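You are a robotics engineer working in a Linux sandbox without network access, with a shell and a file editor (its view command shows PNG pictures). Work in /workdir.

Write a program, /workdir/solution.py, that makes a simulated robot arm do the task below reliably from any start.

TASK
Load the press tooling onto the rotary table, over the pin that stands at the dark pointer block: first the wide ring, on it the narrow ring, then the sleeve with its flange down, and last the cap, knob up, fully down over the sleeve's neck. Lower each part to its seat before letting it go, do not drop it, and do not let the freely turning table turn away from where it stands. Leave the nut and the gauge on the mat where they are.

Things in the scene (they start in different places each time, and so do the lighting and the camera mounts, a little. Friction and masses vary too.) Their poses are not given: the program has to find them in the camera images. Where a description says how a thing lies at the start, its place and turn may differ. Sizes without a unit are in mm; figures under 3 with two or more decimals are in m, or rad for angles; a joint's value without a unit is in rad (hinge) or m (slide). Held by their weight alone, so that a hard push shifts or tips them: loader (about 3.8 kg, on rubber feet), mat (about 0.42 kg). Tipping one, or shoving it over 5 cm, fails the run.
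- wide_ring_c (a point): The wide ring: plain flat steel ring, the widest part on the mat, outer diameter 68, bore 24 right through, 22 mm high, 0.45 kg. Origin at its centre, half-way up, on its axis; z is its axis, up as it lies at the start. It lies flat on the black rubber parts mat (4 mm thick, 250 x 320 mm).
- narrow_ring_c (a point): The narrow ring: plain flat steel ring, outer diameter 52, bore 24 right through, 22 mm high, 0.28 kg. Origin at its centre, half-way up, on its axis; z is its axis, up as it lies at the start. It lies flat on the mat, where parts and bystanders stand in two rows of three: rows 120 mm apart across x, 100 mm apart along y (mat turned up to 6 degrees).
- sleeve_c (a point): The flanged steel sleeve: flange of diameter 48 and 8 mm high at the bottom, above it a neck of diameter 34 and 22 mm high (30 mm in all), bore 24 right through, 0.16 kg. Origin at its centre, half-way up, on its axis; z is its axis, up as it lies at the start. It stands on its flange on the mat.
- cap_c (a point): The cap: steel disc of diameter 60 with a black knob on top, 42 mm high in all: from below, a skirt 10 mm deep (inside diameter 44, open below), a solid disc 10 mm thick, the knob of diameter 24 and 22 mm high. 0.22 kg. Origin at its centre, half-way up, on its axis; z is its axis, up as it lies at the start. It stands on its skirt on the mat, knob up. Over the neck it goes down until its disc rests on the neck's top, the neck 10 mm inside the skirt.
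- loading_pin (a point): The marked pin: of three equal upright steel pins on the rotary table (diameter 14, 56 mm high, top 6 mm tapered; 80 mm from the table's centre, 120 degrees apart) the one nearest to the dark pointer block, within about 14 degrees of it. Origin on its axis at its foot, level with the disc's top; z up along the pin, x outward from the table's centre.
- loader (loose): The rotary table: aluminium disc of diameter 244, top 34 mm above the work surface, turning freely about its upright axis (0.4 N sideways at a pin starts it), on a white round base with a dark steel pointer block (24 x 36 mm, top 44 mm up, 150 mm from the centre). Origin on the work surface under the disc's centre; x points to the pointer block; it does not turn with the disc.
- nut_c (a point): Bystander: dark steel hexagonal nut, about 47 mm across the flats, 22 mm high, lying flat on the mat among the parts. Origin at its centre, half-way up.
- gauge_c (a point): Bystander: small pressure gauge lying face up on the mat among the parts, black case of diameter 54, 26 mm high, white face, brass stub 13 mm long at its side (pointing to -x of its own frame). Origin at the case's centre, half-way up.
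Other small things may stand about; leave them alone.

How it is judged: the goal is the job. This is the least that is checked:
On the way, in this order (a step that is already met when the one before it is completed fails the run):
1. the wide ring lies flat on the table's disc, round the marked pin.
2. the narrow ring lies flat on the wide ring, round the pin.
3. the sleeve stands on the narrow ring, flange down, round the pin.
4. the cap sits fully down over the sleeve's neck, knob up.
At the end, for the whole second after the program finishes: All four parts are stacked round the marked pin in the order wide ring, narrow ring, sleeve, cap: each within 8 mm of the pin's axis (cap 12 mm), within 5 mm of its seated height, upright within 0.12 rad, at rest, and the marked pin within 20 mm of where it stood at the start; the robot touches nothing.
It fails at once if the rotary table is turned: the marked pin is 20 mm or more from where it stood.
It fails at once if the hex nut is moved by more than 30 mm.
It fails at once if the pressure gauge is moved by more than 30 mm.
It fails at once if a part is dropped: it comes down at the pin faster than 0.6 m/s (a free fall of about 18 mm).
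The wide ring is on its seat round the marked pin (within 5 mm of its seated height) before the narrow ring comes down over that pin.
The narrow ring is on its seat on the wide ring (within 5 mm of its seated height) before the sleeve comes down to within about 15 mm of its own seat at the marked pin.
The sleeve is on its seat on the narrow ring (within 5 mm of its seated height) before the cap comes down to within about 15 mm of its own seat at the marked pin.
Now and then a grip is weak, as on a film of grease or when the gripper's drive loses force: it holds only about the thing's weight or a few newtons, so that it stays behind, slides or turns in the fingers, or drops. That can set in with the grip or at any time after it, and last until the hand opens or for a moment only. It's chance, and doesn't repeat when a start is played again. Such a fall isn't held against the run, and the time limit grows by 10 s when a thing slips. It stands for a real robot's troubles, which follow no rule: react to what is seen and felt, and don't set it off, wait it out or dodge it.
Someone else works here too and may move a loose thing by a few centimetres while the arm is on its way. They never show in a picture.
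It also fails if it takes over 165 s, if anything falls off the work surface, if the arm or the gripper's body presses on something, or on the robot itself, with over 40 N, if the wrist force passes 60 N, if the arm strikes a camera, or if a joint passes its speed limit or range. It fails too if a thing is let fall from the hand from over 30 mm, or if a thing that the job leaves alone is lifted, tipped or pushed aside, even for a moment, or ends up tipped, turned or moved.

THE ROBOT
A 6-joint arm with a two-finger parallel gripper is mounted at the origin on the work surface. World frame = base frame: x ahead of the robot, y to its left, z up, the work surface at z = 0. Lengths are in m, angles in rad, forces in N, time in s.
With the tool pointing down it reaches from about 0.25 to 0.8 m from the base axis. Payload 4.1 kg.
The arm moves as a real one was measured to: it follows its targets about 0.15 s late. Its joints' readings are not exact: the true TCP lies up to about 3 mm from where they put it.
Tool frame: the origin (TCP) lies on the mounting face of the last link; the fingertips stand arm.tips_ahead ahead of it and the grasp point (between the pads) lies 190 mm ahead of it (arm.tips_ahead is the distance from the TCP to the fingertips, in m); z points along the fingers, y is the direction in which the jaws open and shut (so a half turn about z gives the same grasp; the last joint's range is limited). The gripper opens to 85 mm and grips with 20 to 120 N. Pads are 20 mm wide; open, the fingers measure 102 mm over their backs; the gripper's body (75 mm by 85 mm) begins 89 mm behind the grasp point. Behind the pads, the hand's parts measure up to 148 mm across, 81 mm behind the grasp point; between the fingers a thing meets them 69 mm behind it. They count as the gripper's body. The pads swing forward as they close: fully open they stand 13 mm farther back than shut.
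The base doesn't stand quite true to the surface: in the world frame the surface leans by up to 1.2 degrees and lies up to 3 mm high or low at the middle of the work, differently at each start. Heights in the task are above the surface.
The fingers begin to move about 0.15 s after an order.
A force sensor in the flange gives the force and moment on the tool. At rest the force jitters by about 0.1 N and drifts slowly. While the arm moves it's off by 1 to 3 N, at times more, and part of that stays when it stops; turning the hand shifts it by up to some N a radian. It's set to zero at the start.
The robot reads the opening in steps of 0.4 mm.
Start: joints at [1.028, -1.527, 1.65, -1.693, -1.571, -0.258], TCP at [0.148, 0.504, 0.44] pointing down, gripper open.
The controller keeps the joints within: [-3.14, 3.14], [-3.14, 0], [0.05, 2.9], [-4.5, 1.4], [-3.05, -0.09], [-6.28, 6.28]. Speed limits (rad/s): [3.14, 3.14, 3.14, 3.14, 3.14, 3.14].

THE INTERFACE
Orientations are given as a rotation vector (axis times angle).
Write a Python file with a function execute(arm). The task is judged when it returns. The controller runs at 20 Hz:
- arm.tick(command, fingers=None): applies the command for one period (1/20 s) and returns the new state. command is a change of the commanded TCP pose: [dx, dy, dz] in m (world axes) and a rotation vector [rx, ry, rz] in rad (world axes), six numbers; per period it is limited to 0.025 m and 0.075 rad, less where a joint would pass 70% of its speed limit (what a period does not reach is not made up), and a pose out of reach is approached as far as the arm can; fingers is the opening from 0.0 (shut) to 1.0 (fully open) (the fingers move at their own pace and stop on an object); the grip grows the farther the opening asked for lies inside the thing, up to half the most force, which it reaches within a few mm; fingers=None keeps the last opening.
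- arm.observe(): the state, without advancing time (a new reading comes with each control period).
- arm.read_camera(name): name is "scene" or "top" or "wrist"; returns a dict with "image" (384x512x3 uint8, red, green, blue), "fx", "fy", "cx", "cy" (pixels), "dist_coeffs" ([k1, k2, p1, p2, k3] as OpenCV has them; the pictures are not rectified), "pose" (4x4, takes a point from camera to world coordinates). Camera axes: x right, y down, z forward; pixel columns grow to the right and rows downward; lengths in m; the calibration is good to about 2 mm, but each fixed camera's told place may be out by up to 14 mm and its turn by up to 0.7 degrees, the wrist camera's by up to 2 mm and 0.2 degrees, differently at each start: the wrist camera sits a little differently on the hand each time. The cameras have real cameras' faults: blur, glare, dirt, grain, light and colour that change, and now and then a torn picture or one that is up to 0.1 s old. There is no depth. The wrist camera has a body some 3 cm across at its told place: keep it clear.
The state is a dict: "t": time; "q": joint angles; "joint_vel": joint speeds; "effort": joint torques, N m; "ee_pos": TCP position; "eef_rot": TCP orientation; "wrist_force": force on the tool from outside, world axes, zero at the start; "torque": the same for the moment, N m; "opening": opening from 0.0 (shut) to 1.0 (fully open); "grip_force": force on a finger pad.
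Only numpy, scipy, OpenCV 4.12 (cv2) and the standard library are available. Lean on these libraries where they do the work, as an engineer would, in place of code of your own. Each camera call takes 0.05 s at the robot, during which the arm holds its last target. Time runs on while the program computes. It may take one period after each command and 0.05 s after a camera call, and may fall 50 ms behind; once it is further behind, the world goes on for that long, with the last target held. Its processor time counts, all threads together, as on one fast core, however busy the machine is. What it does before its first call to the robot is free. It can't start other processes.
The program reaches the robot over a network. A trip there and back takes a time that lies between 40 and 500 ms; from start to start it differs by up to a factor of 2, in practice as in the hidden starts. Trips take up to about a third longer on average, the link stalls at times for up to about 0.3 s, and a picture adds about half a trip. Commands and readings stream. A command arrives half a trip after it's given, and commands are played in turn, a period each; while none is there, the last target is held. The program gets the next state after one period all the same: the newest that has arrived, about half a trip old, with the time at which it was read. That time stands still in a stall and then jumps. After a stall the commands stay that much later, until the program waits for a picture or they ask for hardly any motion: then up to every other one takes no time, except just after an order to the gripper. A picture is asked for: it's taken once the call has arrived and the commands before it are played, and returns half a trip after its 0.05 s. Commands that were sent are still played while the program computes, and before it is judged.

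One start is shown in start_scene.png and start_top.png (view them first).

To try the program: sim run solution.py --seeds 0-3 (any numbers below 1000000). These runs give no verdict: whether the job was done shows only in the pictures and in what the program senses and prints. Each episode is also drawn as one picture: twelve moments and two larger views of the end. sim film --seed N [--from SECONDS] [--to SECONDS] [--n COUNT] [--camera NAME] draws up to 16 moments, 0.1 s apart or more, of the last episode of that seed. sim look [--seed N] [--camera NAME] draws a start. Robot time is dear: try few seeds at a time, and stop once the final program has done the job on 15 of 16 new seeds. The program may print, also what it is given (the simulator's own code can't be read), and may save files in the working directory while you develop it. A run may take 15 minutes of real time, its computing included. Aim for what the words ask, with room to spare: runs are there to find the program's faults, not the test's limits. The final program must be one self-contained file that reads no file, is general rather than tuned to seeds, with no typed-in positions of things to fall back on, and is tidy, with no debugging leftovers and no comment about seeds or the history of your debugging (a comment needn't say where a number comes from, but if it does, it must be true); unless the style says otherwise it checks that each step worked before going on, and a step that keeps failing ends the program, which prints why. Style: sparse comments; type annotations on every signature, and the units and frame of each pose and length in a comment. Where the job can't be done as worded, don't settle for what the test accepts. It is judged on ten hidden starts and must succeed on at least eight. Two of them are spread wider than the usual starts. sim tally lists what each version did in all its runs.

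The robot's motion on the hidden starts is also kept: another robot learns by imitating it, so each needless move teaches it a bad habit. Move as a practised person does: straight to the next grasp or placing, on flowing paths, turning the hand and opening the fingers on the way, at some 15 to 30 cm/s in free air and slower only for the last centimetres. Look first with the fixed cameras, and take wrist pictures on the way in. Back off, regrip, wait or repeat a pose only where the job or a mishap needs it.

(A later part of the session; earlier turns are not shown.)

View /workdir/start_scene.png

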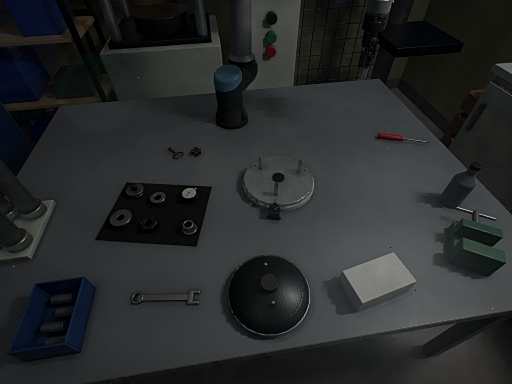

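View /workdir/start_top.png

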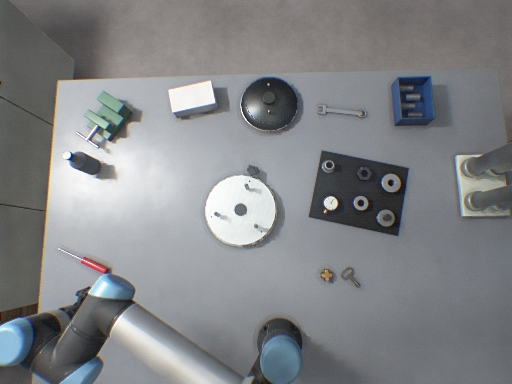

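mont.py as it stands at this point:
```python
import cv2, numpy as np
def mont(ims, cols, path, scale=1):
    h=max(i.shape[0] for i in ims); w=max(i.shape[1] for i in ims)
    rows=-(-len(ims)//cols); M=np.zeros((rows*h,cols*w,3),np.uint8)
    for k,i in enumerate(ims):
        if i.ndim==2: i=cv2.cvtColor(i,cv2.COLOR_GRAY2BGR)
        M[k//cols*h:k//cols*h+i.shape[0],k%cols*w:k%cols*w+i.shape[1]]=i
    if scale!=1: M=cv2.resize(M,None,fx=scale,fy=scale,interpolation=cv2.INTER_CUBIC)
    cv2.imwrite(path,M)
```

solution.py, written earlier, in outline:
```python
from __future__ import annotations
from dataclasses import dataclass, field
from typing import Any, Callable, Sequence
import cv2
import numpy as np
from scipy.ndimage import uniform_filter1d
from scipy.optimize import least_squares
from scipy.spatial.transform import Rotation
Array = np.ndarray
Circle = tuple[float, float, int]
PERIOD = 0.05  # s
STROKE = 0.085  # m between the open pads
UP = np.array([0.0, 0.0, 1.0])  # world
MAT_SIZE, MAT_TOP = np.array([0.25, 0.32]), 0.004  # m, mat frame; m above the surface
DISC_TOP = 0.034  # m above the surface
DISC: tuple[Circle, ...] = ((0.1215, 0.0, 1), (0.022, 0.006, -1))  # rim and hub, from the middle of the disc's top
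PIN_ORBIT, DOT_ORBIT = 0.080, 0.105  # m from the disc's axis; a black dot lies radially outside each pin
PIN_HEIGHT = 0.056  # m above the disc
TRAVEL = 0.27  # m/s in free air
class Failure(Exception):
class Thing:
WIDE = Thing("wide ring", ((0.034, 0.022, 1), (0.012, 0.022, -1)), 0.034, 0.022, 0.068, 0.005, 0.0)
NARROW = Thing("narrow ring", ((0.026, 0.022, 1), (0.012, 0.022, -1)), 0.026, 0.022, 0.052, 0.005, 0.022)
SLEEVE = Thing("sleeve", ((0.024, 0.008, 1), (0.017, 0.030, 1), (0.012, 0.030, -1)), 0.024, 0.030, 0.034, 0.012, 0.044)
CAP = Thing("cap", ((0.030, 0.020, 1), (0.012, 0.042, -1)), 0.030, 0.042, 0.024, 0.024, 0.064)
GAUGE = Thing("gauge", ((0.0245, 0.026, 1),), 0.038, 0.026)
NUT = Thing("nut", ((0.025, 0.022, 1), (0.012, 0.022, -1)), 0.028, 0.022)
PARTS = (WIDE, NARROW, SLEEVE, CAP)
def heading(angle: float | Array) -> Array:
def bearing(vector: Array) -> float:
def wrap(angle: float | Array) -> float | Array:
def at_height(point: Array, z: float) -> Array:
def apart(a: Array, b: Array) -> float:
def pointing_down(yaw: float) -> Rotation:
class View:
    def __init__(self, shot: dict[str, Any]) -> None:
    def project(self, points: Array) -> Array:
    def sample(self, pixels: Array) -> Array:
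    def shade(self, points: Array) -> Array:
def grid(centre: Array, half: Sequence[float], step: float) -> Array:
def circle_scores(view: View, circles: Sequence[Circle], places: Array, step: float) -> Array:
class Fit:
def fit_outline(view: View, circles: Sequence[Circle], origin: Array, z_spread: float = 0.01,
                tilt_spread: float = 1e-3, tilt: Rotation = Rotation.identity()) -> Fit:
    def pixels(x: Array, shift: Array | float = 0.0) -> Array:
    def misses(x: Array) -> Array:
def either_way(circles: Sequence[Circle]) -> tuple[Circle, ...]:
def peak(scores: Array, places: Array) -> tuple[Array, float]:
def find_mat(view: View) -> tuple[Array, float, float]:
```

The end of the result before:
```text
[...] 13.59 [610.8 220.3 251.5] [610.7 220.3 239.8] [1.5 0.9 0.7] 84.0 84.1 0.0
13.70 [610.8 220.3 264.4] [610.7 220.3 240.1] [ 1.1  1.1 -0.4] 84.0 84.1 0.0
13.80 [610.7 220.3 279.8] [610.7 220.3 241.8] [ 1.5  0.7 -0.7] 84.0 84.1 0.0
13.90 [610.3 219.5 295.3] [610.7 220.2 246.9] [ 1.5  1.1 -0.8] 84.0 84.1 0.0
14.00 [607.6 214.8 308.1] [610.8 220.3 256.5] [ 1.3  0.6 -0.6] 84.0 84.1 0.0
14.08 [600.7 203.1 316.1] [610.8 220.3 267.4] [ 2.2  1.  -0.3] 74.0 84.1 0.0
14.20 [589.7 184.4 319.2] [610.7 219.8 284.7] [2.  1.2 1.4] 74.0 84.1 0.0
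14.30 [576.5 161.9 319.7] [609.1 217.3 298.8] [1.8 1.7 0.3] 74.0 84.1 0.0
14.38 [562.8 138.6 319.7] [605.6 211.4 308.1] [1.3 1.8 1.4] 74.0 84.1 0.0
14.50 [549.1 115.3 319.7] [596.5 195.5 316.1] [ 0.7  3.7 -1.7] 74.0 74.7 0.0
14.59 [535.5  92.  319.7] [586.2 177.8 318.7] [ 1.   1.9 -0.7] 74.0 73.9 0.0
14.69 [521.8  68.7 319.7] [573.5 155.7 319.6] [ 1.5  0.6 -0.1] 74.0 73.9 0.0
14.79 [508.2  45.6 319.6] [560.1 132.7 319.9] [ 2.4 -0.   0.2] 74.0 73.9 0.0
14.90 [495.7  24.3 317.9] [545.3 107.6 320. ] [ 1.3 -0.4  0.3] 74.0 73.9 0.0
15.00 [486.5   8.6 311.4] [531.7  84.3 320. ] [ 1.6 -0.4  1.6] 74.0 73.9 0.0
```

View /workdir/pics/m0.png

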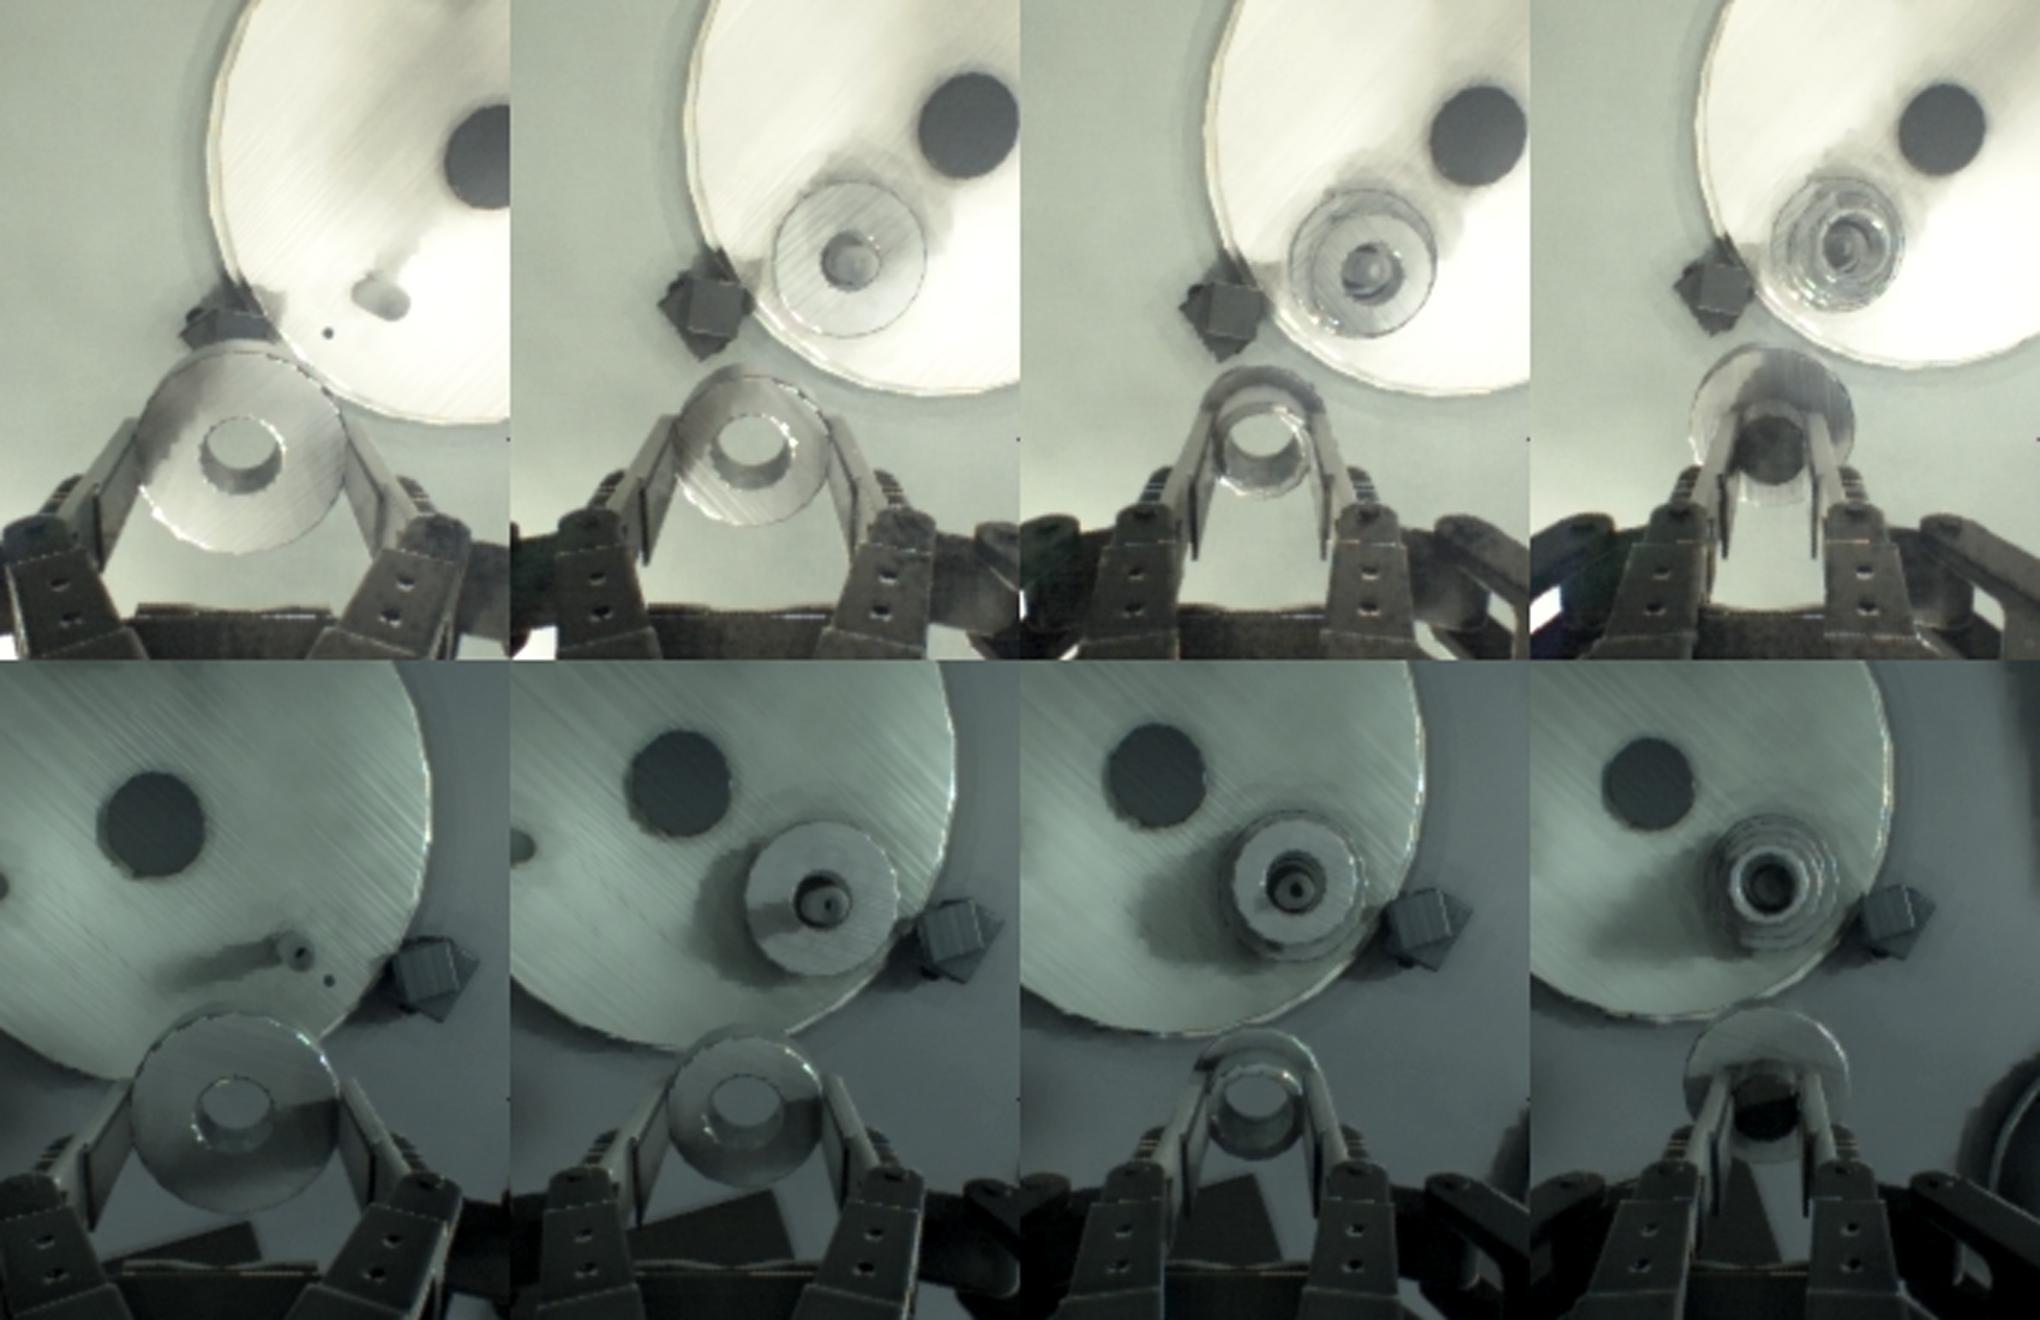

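```bash
cd /workdir; cat > t7.py <<'E'
import sys,pickle,numpy as np,glob
np.set_printoptions(precision=1,suppress=True,linewidth=170)
for f in sorted(glob.glob('data/r_*')):
  sh,log=pickle.load(open(f,'rb'))
  g=np.array([s['grip_force'] for p,_,s in log]); on=np.flatnonzero((g[1:]>1)&(g[:-1]<=1))
  for k in on:
    print(f,'gap %.1f'%(log[k][1]*85))
    for p,ff,s in log[k-1:k+5]+[log[k+30]]: print('   %.2f'%s['t'],(s['ee_pos']-log[k][0])*1000,s['wrist_force']-log[k-3][2]['wrist_force'],'%.1f %.1f'%(s['opening']*85,s['grip_force']))
E
python t7.py
cat > t8.py <<'E'
from solution import *; from mont import *; import pickle,glob,time
np.set_printoptions(precision=1,suppress=True,linewidth=170)
HELD={WIDE:[(.034,.022,0,180),(.012,.022,0,180),(.034,0,0,50),(.012,0,180,60)],
NARROW:[(.026,.022,0,180),(.012,.022,0,180),(.026,0,0,55),(.012,0,180,60)],
SLEEVE:[(.017,.03,0,180),(.012,.03,0,180),(.024,.008,0,65),(.024,0,0,55),(.012,0,180,55)],
CAP:[(.03,.02,0,85),(.03,.02,180,20),(.03,0,0,55),(.012,.042,0,180)]}
def heldscore(v,part,origin,yaw,dx,dy,dz,tl):
    P=[];N=[]
    for r,z,c,h in HELD[part]:
        n=int(r*h*9)+4; a=np.radians(c+h*((np.arange(n)+.5)/n*2-1)); P.append(r*heading(a)+z*UP); N.append(np.cross(UP,heading(a)))
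    P=np.concatenate(P);N=np.concatenate(N); Rz=Rotation.from_euler('z',yaw); piv=(part.tips+.009)*UP
    sh=np.log(v.grey+10); gx=cv2.Sobel(sh,-1,1,0)/8; gy=cv2.Sobel(sh,-1,0,1)/8
    J=cv2.GaussianBlur(np.dstack([gx*gx,gy*gy,gx*gy]),(0,0),.6)
    S=Rz.apply(np.stack(np.meshgrid(dx,dy,dz,indexing='ij'),-1).reshape(-1,3)); out=[]
    for t in tl:
        R=Rotation.from_euler('yz',[t,yaw]); Q=origin+piv+R.apply(P-piv)
        d=v.project(Q+1e-4*R.apply(N))-v.project(Q); d/=np.linalg.norm(d,axis=1,keepdims=True)
        j=cv2.remap(J,v.project(Q+S[:,None]).astype(np.float32),None,cv2.INTER_LINEAR)
        e=j[...,0]*d[:,1]**2+j[...,1]*d[:,0]**2-2*j[...,2]*d[:,0]*d[:,1]; tot=j[...,0]+j[...,1]
        out.append(((2*e-tot)/(tot+.04**2)).mean(1).reshape(len(dx),len(dy),len(dz)))
    return np.array(out),P,piv
if __name__=='__main__':
 ims=[]
 for f in sorted(glob.glob('data/r_*')):
  sh,log=pickle.load(open(f,'rb')); w=[x for x in sh if x[0]=='wrist']
  for part,(n,r,s,p) in zip(PARTS,w[1::2]):
    v=View(r); yaw=bearing(Rotation.from_rotvec(s['eef_rot']).apply([1,0,0]))
    tcp=v.eye-pointing_down(yaw).apply([.0648,.005,.0186])
    o=tcp-UP*(part.tips+.2085-.057+np.sqrt(.057**2-(part.width/2-.005)**2))
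    dx=np.arange(-3,3.1,.5)*1e-3; dy=np.arange(-4,4.1,.5)*1e-3; dz=np.arange(-18,8.1,1)*1e-3; tl=np.radians(np.arange(-20,21,4))
    sc,P,piv=heldscore(v,part,o,yaw,dx,dy,dz,tl)
    i=np.unravel_index(sc.argmax(),sc.shape); z=sc[5,6].max(0)
    print(part.name,'free %.2f t%.0f x%.1f y%.1f z%.0f'%(sc.max(),np.degrees(tl[i[0]]),dx[i[1]]*1e3,dy[i[2]]*1e3,dz[i[3]]*1e3),'| z%.0f y%.1f'%(dz[z.argmax()]*1e3,dy[sc[5,6].max(1).argmax()]*1e3),(z[::2]*100).astype(int),(sc.max((1,2,3))*100).astype(int))
    im=cv2.resize(cv2.normalize(r['image'][165:270,200:305,::-1].copy(),None,0,255,cv2.NORM_MINMAX),None,fx=4,fy=4,interpolation=cv2.INTER_CUBIC)
    for u in v.project(o+piv+Rotation.from_euler('yz',[tl[i[0]],yaw]).apply(P-piv)+Rotation.from_euler('z',yaw).apply([dx[i[1]],dy[i[2]],dz[i[3]]])): cv2.circle(im,tuple(((u-[200,165]+.5)*4).astype(int).tolist()),1,(0,0,255),-1)
    ims.append(im)
 mont(ims,4,'pics/m0.png')
E
python t8.py
```

View /workdir/pics/m0.png

```text
data/r_226114_7986.pkl gap 64.0
   4.76 [-0.  -0.   0.1] [-0.1  0.2 -0.5] 79.0 0.0
   4.80 [-0.   0.   0.1] [ 0.1  0.4 -0.5] 72.8 0.0
   4.86 [0.2 0.2 0.7] [-5.5 -1.2 22.5] 65.0 19.1
   4.92 [0.1 0.2 1. ] [-1.3  1.4 10.3] 64.6 28.1
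   4.95 [0.1 0.2 1. ] [-1.3  1.4 10. ] 64.6 28.1
   5.01 [0.1 0.2 1. ] [-1.4  1.1  9.9] 64.6 28.1
   6.32 [ 12.9 -78.2 102.4] [-1.6 -0.7 -4.4] 64.6 27.7
data/r_226114_7986.pkl gap 48.0
   16.56 [-0.  -0.   0.1] [ 0.7  0.3 -0.2] 68.1 0.0
   16.60 [-0.  -0.   0.1] [0.9 0.3 0.2] 61.9 0.0
   16.66 [0.  0.1 0.1] [ 2.5 10.4  7.9] 53.3 4.0
   16.70 [0.1 0.2 0.8] [-11.4  -1.   24.1] 49.4 45.6
   16.76 [-0.   0.2  1. ] [-6.7  0.3 17. ] 49.0 49.1
   16.81 [-0.   0.2  1. ] [-6.9  0.5 16.8] 49.0 49.2
   18.11 [ 10.  -52.1 105. ] [-0.2  0.6 -3.6] 49.0 48.5
data/r_226114_7986.pkl gap 30.0
   27.13 [-0.   0.   0.1] [ 0.2 -0.4  0.4] 50.2 0.0
   27.18 [-0.  -0.   0.1] [ 0.2 -0.3  0.5] 42.8 0.0
   27.23 [-0.  0.  0.] [0.8 0.8 1.3] 35.0 1.8
   27.28 [0.  0.1 0.5] [-2.2 -0.7  6.7] 30.7 30.5
   27.33 [0.  0.1 0.5] [-1.8 -0.6  6.1] 30.7 32.3
   27.38 [0.  0.  0.5] [-2.  -0.6  6.3] 30.7 32.4
   28.69 [ -2.3 -38.6 104. ] [ 0.2 -1.7 -0.4] 30.7 31.9
data/r_226114_7986.pkl gap 20.0
   37.82 [-0.   0.   0.3] [-0.1  0.3  0.4] 45.5 0.0
   37.85 [-0.   0.   0.2] [-0.2  0.2  0.6] 41.3 0.0
   37.91 [0.2 0.2 0.5] [4.  5.3 9. ] 32.7 3.9
   37.96 [0.3 0.1 0.9] [-13.5 -10.3  34. ] 25.7 19.0
   37.99 [ 0.3 -0.1  1.2] [-9.4 -4.  33.6] 21.4 45.0
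   38.07 [ 0.2 -0.1  1.3] [-8.7 -4.5 27.6] 21.0 50.8
   39.36 [ 10.5 -28.9 124.5] [-1.   2.1 -1.1] 21.0 43.6
data/r_226119_7987.pkl gap 64.0
   6.12 [-0.   0.   0.1] [ 0.  -0.2  0. ] 75.5 0.0
   6.16 [-0. -0.  0.] [ 0.3 -0.   1.6] 69.3 0.7
   6.22 [-0.   0.1  0.9] [-14.7   9.4  32.3] 65.0 51.8
   6.27 [-0.1  0.1  1. ] [-12.8   7.8  28.6] 65.0 52.9
   6.30 [-0.1  0.1  1. ] [-12.3   7.4  28.4] 65.0 52.9
   6.37 [-0.1  0.1  1. ] [-12.6   7.3  28.3] 65.0 52.8
   7.66 [ 16.   57.5 107.9] [-1.6 -2.5 -3.4] 65.0 52.1
data/r_226119_7987.pkl gap 48.0
   17.32 [-0.  -0.   0.1] [-0.3  0.1 -0.5] 64.2 0.0
   17.38 [-0.  -0.   0.1] [-0.2  0.  -0.5] 56.8 0.0
   17.43 [-0.1  0.   0.1] [-15.6   2.9  35.1] 49.4 28.5
   17.48 [-0.1  0.1  0.5] [-11.6   2.1  20.5] 48.6 36.0
   17.53 [-0.1  0.1  0.5] [-11.    1.6  19.7] 48.6 36.1
   17.57 [-0.2  0.1  0.5] [-11.4   1.7  19.6] 48.6 36.1
   18.88 [ 31.4  52.6 110.1] [-0.3 -0.8 -1.3] 48.6 35.1
data/r_226119_7987.pkl gap 30.0
   28.02 [-0.  -0.   0.1] [-0.1  0.  -0.3] 46.3 0.0
   28.08 [-0. -0.  0.] [-0.1  0.   0. ] 37.7 0.0
   28.12 [-0. -0.  0.] [-4.5  0.5  6.9] 32.7 4.6
   28.18 [-0.   0.   0.4] [-4.3  1.3 10.1] 30.7 33.8
   28.22 [-0.   0.   0.4] [-4.5  1.8  9.9] 30.7 33.9
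   28.28 [-0.   0.   0.4] [-4.2  1.5  9.9] 30.7 33.9
   29.58 [ 12.7  42.7 110.8] [ 1.2 -1.7 -2.1] 30.7 33.2
data/r_226119_7987.pkl gap 20.0
   37.83 [-0.  -0.   0.4] [-0.  -0.6  0.7] 45.9 0.0
   37.88 [-0.  -0.   0.2] [ 0.4 -0.4  0.9] 42.4 0.2
   37.92 [-0.4 -0.   0.5] [-23.6   4.8  35.2] 36.6 17.0
   37.98 [-0.4 -0.2  1.2] [-8.6  1.  20.9] 29.2 17.5
   38.02 [ 0.3 -0.2  1.8] [ 1.9 -0.1 18.7] 21.8 28.9
   38.08 [ 0.4 -0.2  1.9] [ 0.3  0.8 20.7] 21.0 42.2
   39.37 [  2.2  26.9 129.9] [-0.8 -0.8 -1.4] 21.0 40.0
wide ring free 0.57 t8 x1.0 y-2.0 z0 | z0 y-2.0 [31 33 33 32 32 33 39 47 52 54 51 47 41 35] [29 35 40 46 52 54 57 57 53 45 40]
narrow ring free 0.51 t0 x1.0 y-2.5 z3 | z1 y-2.0 [25 25 24 23 23 27 32 38 46 49 49 44 38 30] [33 33 38 44 49 50 49 46 43 37 38]
sleeve free 0.66 t4 x0.5 y-1.5 z2 | z1 y-1.5 [36 37 39 41 44 47 50 56 61 63 64 60 54 48] [41 42 45 52 58 64 65 64 64 60 61]
cap free 0.65 t-8 x-3.0 y-2.5 z-13 | z1 y-1.5 [45 45 44 43 43 46 52 54 55 55 55 53 48 44] [55 59 62 64 59 57 61 59 55 45 40]
wide ring free 0.54 t4 x0.5 y0.5 z0 | z-1 y0.0 [31 31 30 30 31 33 40 47 52 52 46 39 35 30] [33 34 40 45 49 53 53 52 48 44 44]
narrow ring free 0.60 t0 x-2.5 y0.5 z-5 | z1 y-0.5 [28 30 30 31 32 35 41 48 54 57 56 51 42 37] [35 39 45 51 56 59 58 58 56 49 49]
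sleeve free 0.66 t4 x2.5 y0.0 z6 | z1 y0.0 [28 28 30 35 39 43 49 55 59 62 62 58 55 53] [40 43 47 54 58 63 65 64 56 58 56]
cap free 0.62 t4 x-2.0 y1.5 z-8 | z-2 y0.5 [48 46 45 45 46 49 54 58 60 60 56 51 44 39] [52 54 56 59 58 61 62 56 53 46 41]
```

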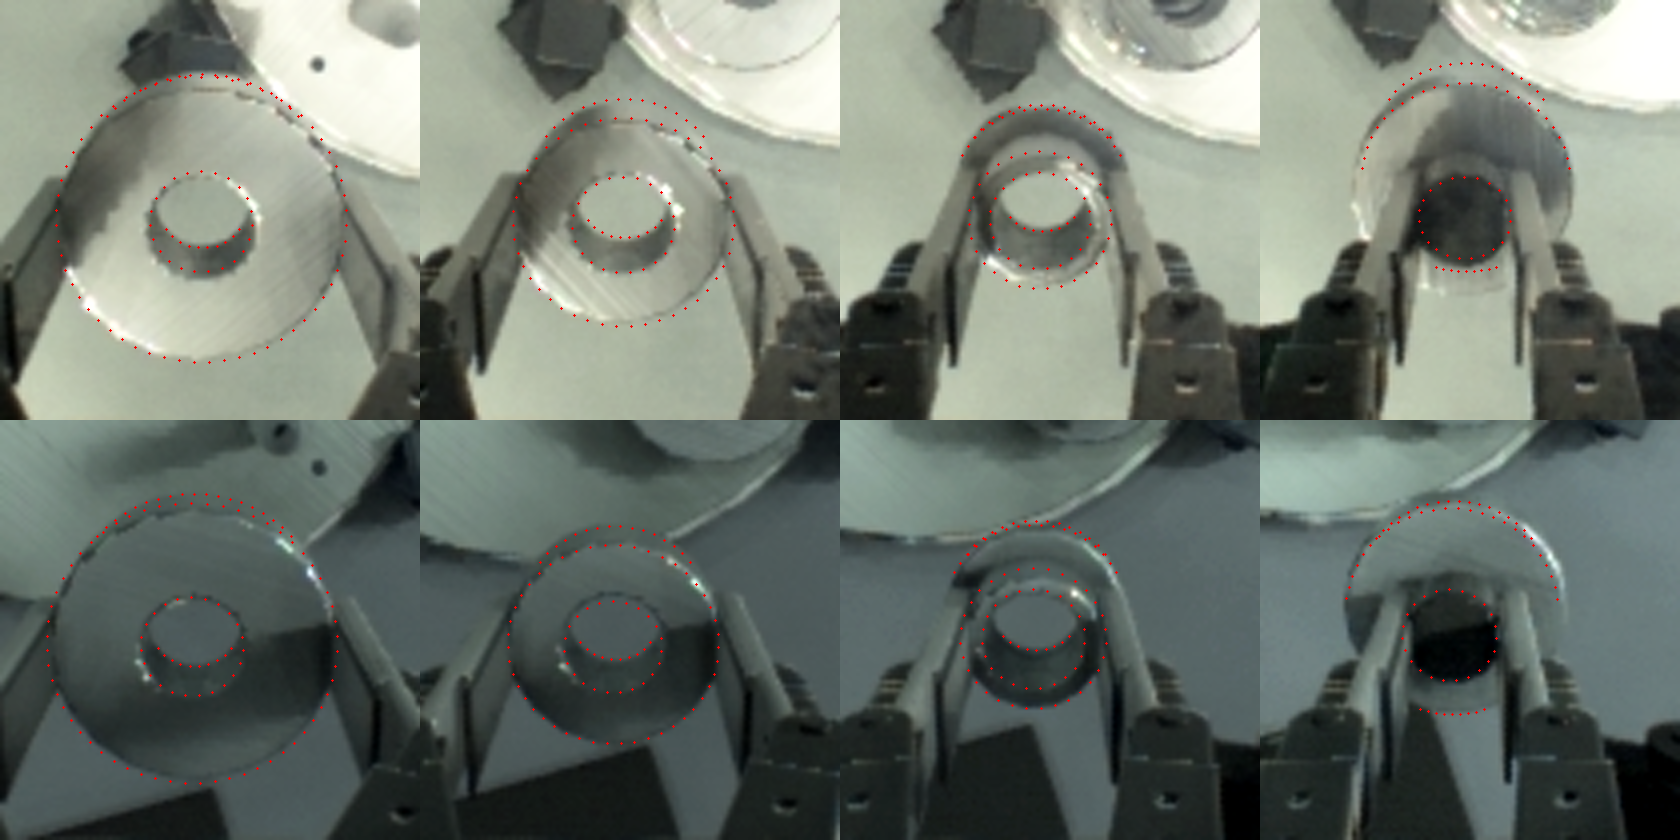

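```bash
cd /workdir; for s in $(seq 48 199); do f=$(sim look --seed $s --camera top | awk '{print $2}'); mv $f looks/top_$s.png; done
cat > t9.py <<'E'
from solution import *; from mont import *; import pickle,time
sh=pickle.load(open('data/p0_0_1075.pkl','rb'))['top'][0]
rows=[]
def prof(view,disc):
    angles=np.radians(np.arange(0,360,2.0))
    def band(r0,r1): return uniform_filter1d(view.shade(disc+0.01*UP+np.linspace(r0,r1,5)[:,None,None]*heading(angles)).mean(0),5,mode='wrap')
    s=band(.136,.16); o=band(.185,.2)
    d1=np.minimum(np.roll(s,8),np.roll(s,-8))-s
    sur=np.sort([np.roll(s,8),np.roll(s,-8),np.roll(o,6),np.roll(o,-6),o],0)
    return d1,(d1+sur[2]-s)/2
for s in range(200):
    im=cv2.imread(f'looks/top_{s}.png'); v=View(dict(sh,image=im[...,::-1].copy()))
    places = grid(np.array([0.45, 0.0, DISC_TOP]), (0.45, 0.7), 0.004)
    rim, hub = (circle_scores(v, [c], places, 0.004) for c in either_way(DISC))
    d, sc = peak(np.minimum(2 * rim, hub), places); m,tu,c=find_mat(v)
    o=[]
    for p in prof(v,d):
        k=p.argmax(); o+=[k*2,p.max(),np.roll(p,-k)[15:-15].max()]
    u=v.project(d).astype(int); cv2.line(im,tuple(u.tolist()),tuple(v.project(d+.13*heading(np.radians(o[3]))).astype(int).tolist()),(0,0,255))
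    rows.append((s,sc,c,apart(d,m),*o,np.hypot(*d[:2]),cv2.resize(im[u[1]-65:u[1]+65,u[0]-65:u[0]+65],None,fx=2,fy=2)))
print(min(r[1] for r in rows),min(r[2] for r in rows),min(r[3] for r in rows),max(r[10] for r in rows))
rows.sort(key=lambda r:r[5]-r[6])
for r in rows[:14]: print(np.round(r[:10],2).tolist())
mont([r[-1] for r in rows[:14]],7,'pics/m0.png')
E
python t9.py
```

View /workdir/pics/m0.png

```text
0.874763548374176 0.3482019603252411 0.32144672964583104 0.7256031973468695
[72.0, 0.94, 0.51, 0.51, 198.0, 0.09, 0.05, 202.0, 0.13, 0.13]
[32.0, 0.94, 0.49, 0.38, 58.0, 0.12, 0.03, 58.0, 0.12, 0.04]
[76.0, 0.98, 0.4, 0.51, 172.0, 0.18, 0.08, 172.0, 0.27, 0.19]
[97.0, 0.97, 0.45, 0.39, 200.0, 0.12, 0.01, 192.0, 0.27, 0.04]
[177.0, 0.93, 0.35, 0.38, 154.0, 0.13, 0.01, 152.0, 0.14, 0.05]
[59.0, 0.98, 0.67, 0.59, 180.0, 0.14, 0.01, 174.0, 0.38, 0.25]
[158.0, 0.93, 0.46, 0.53, 184.0, 0.15, 0.01, 184.0, 0.19, 0.07]
[123.0, 0.98, 0.6, 0.41, 274.0, 0.16, 0.02, 274.0, 0.27, 0.24]
[91.0, 0.98, 0.74, 0.47, 150.0, 0.34, 0.19, 146.0, 0.53, 0.22]
[12.0, 0.97, 0.91, 0.48, 218.0, 0.4, 0.25, 216.0, 0.51, 0.21]
[166.0, 0.95, 0.93, 0.39, 230.0, 0.13, -0.03, 234.0, 0.15, 0.02]
[5.0, 0.94, 0.62, 0.46, 202.0, 0.17, -0.01, 196.0, 0.24, 0.17]
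[11.0, 0.96, 0.37, 0.47, 228.0, 0.22, 0.03, 228.0, 0.3, 0.07]
[144.0, 0.96, 0.73, 0.42, 122.0, 0.22, 0.03, 124.0, 0.23, 0.22]
```

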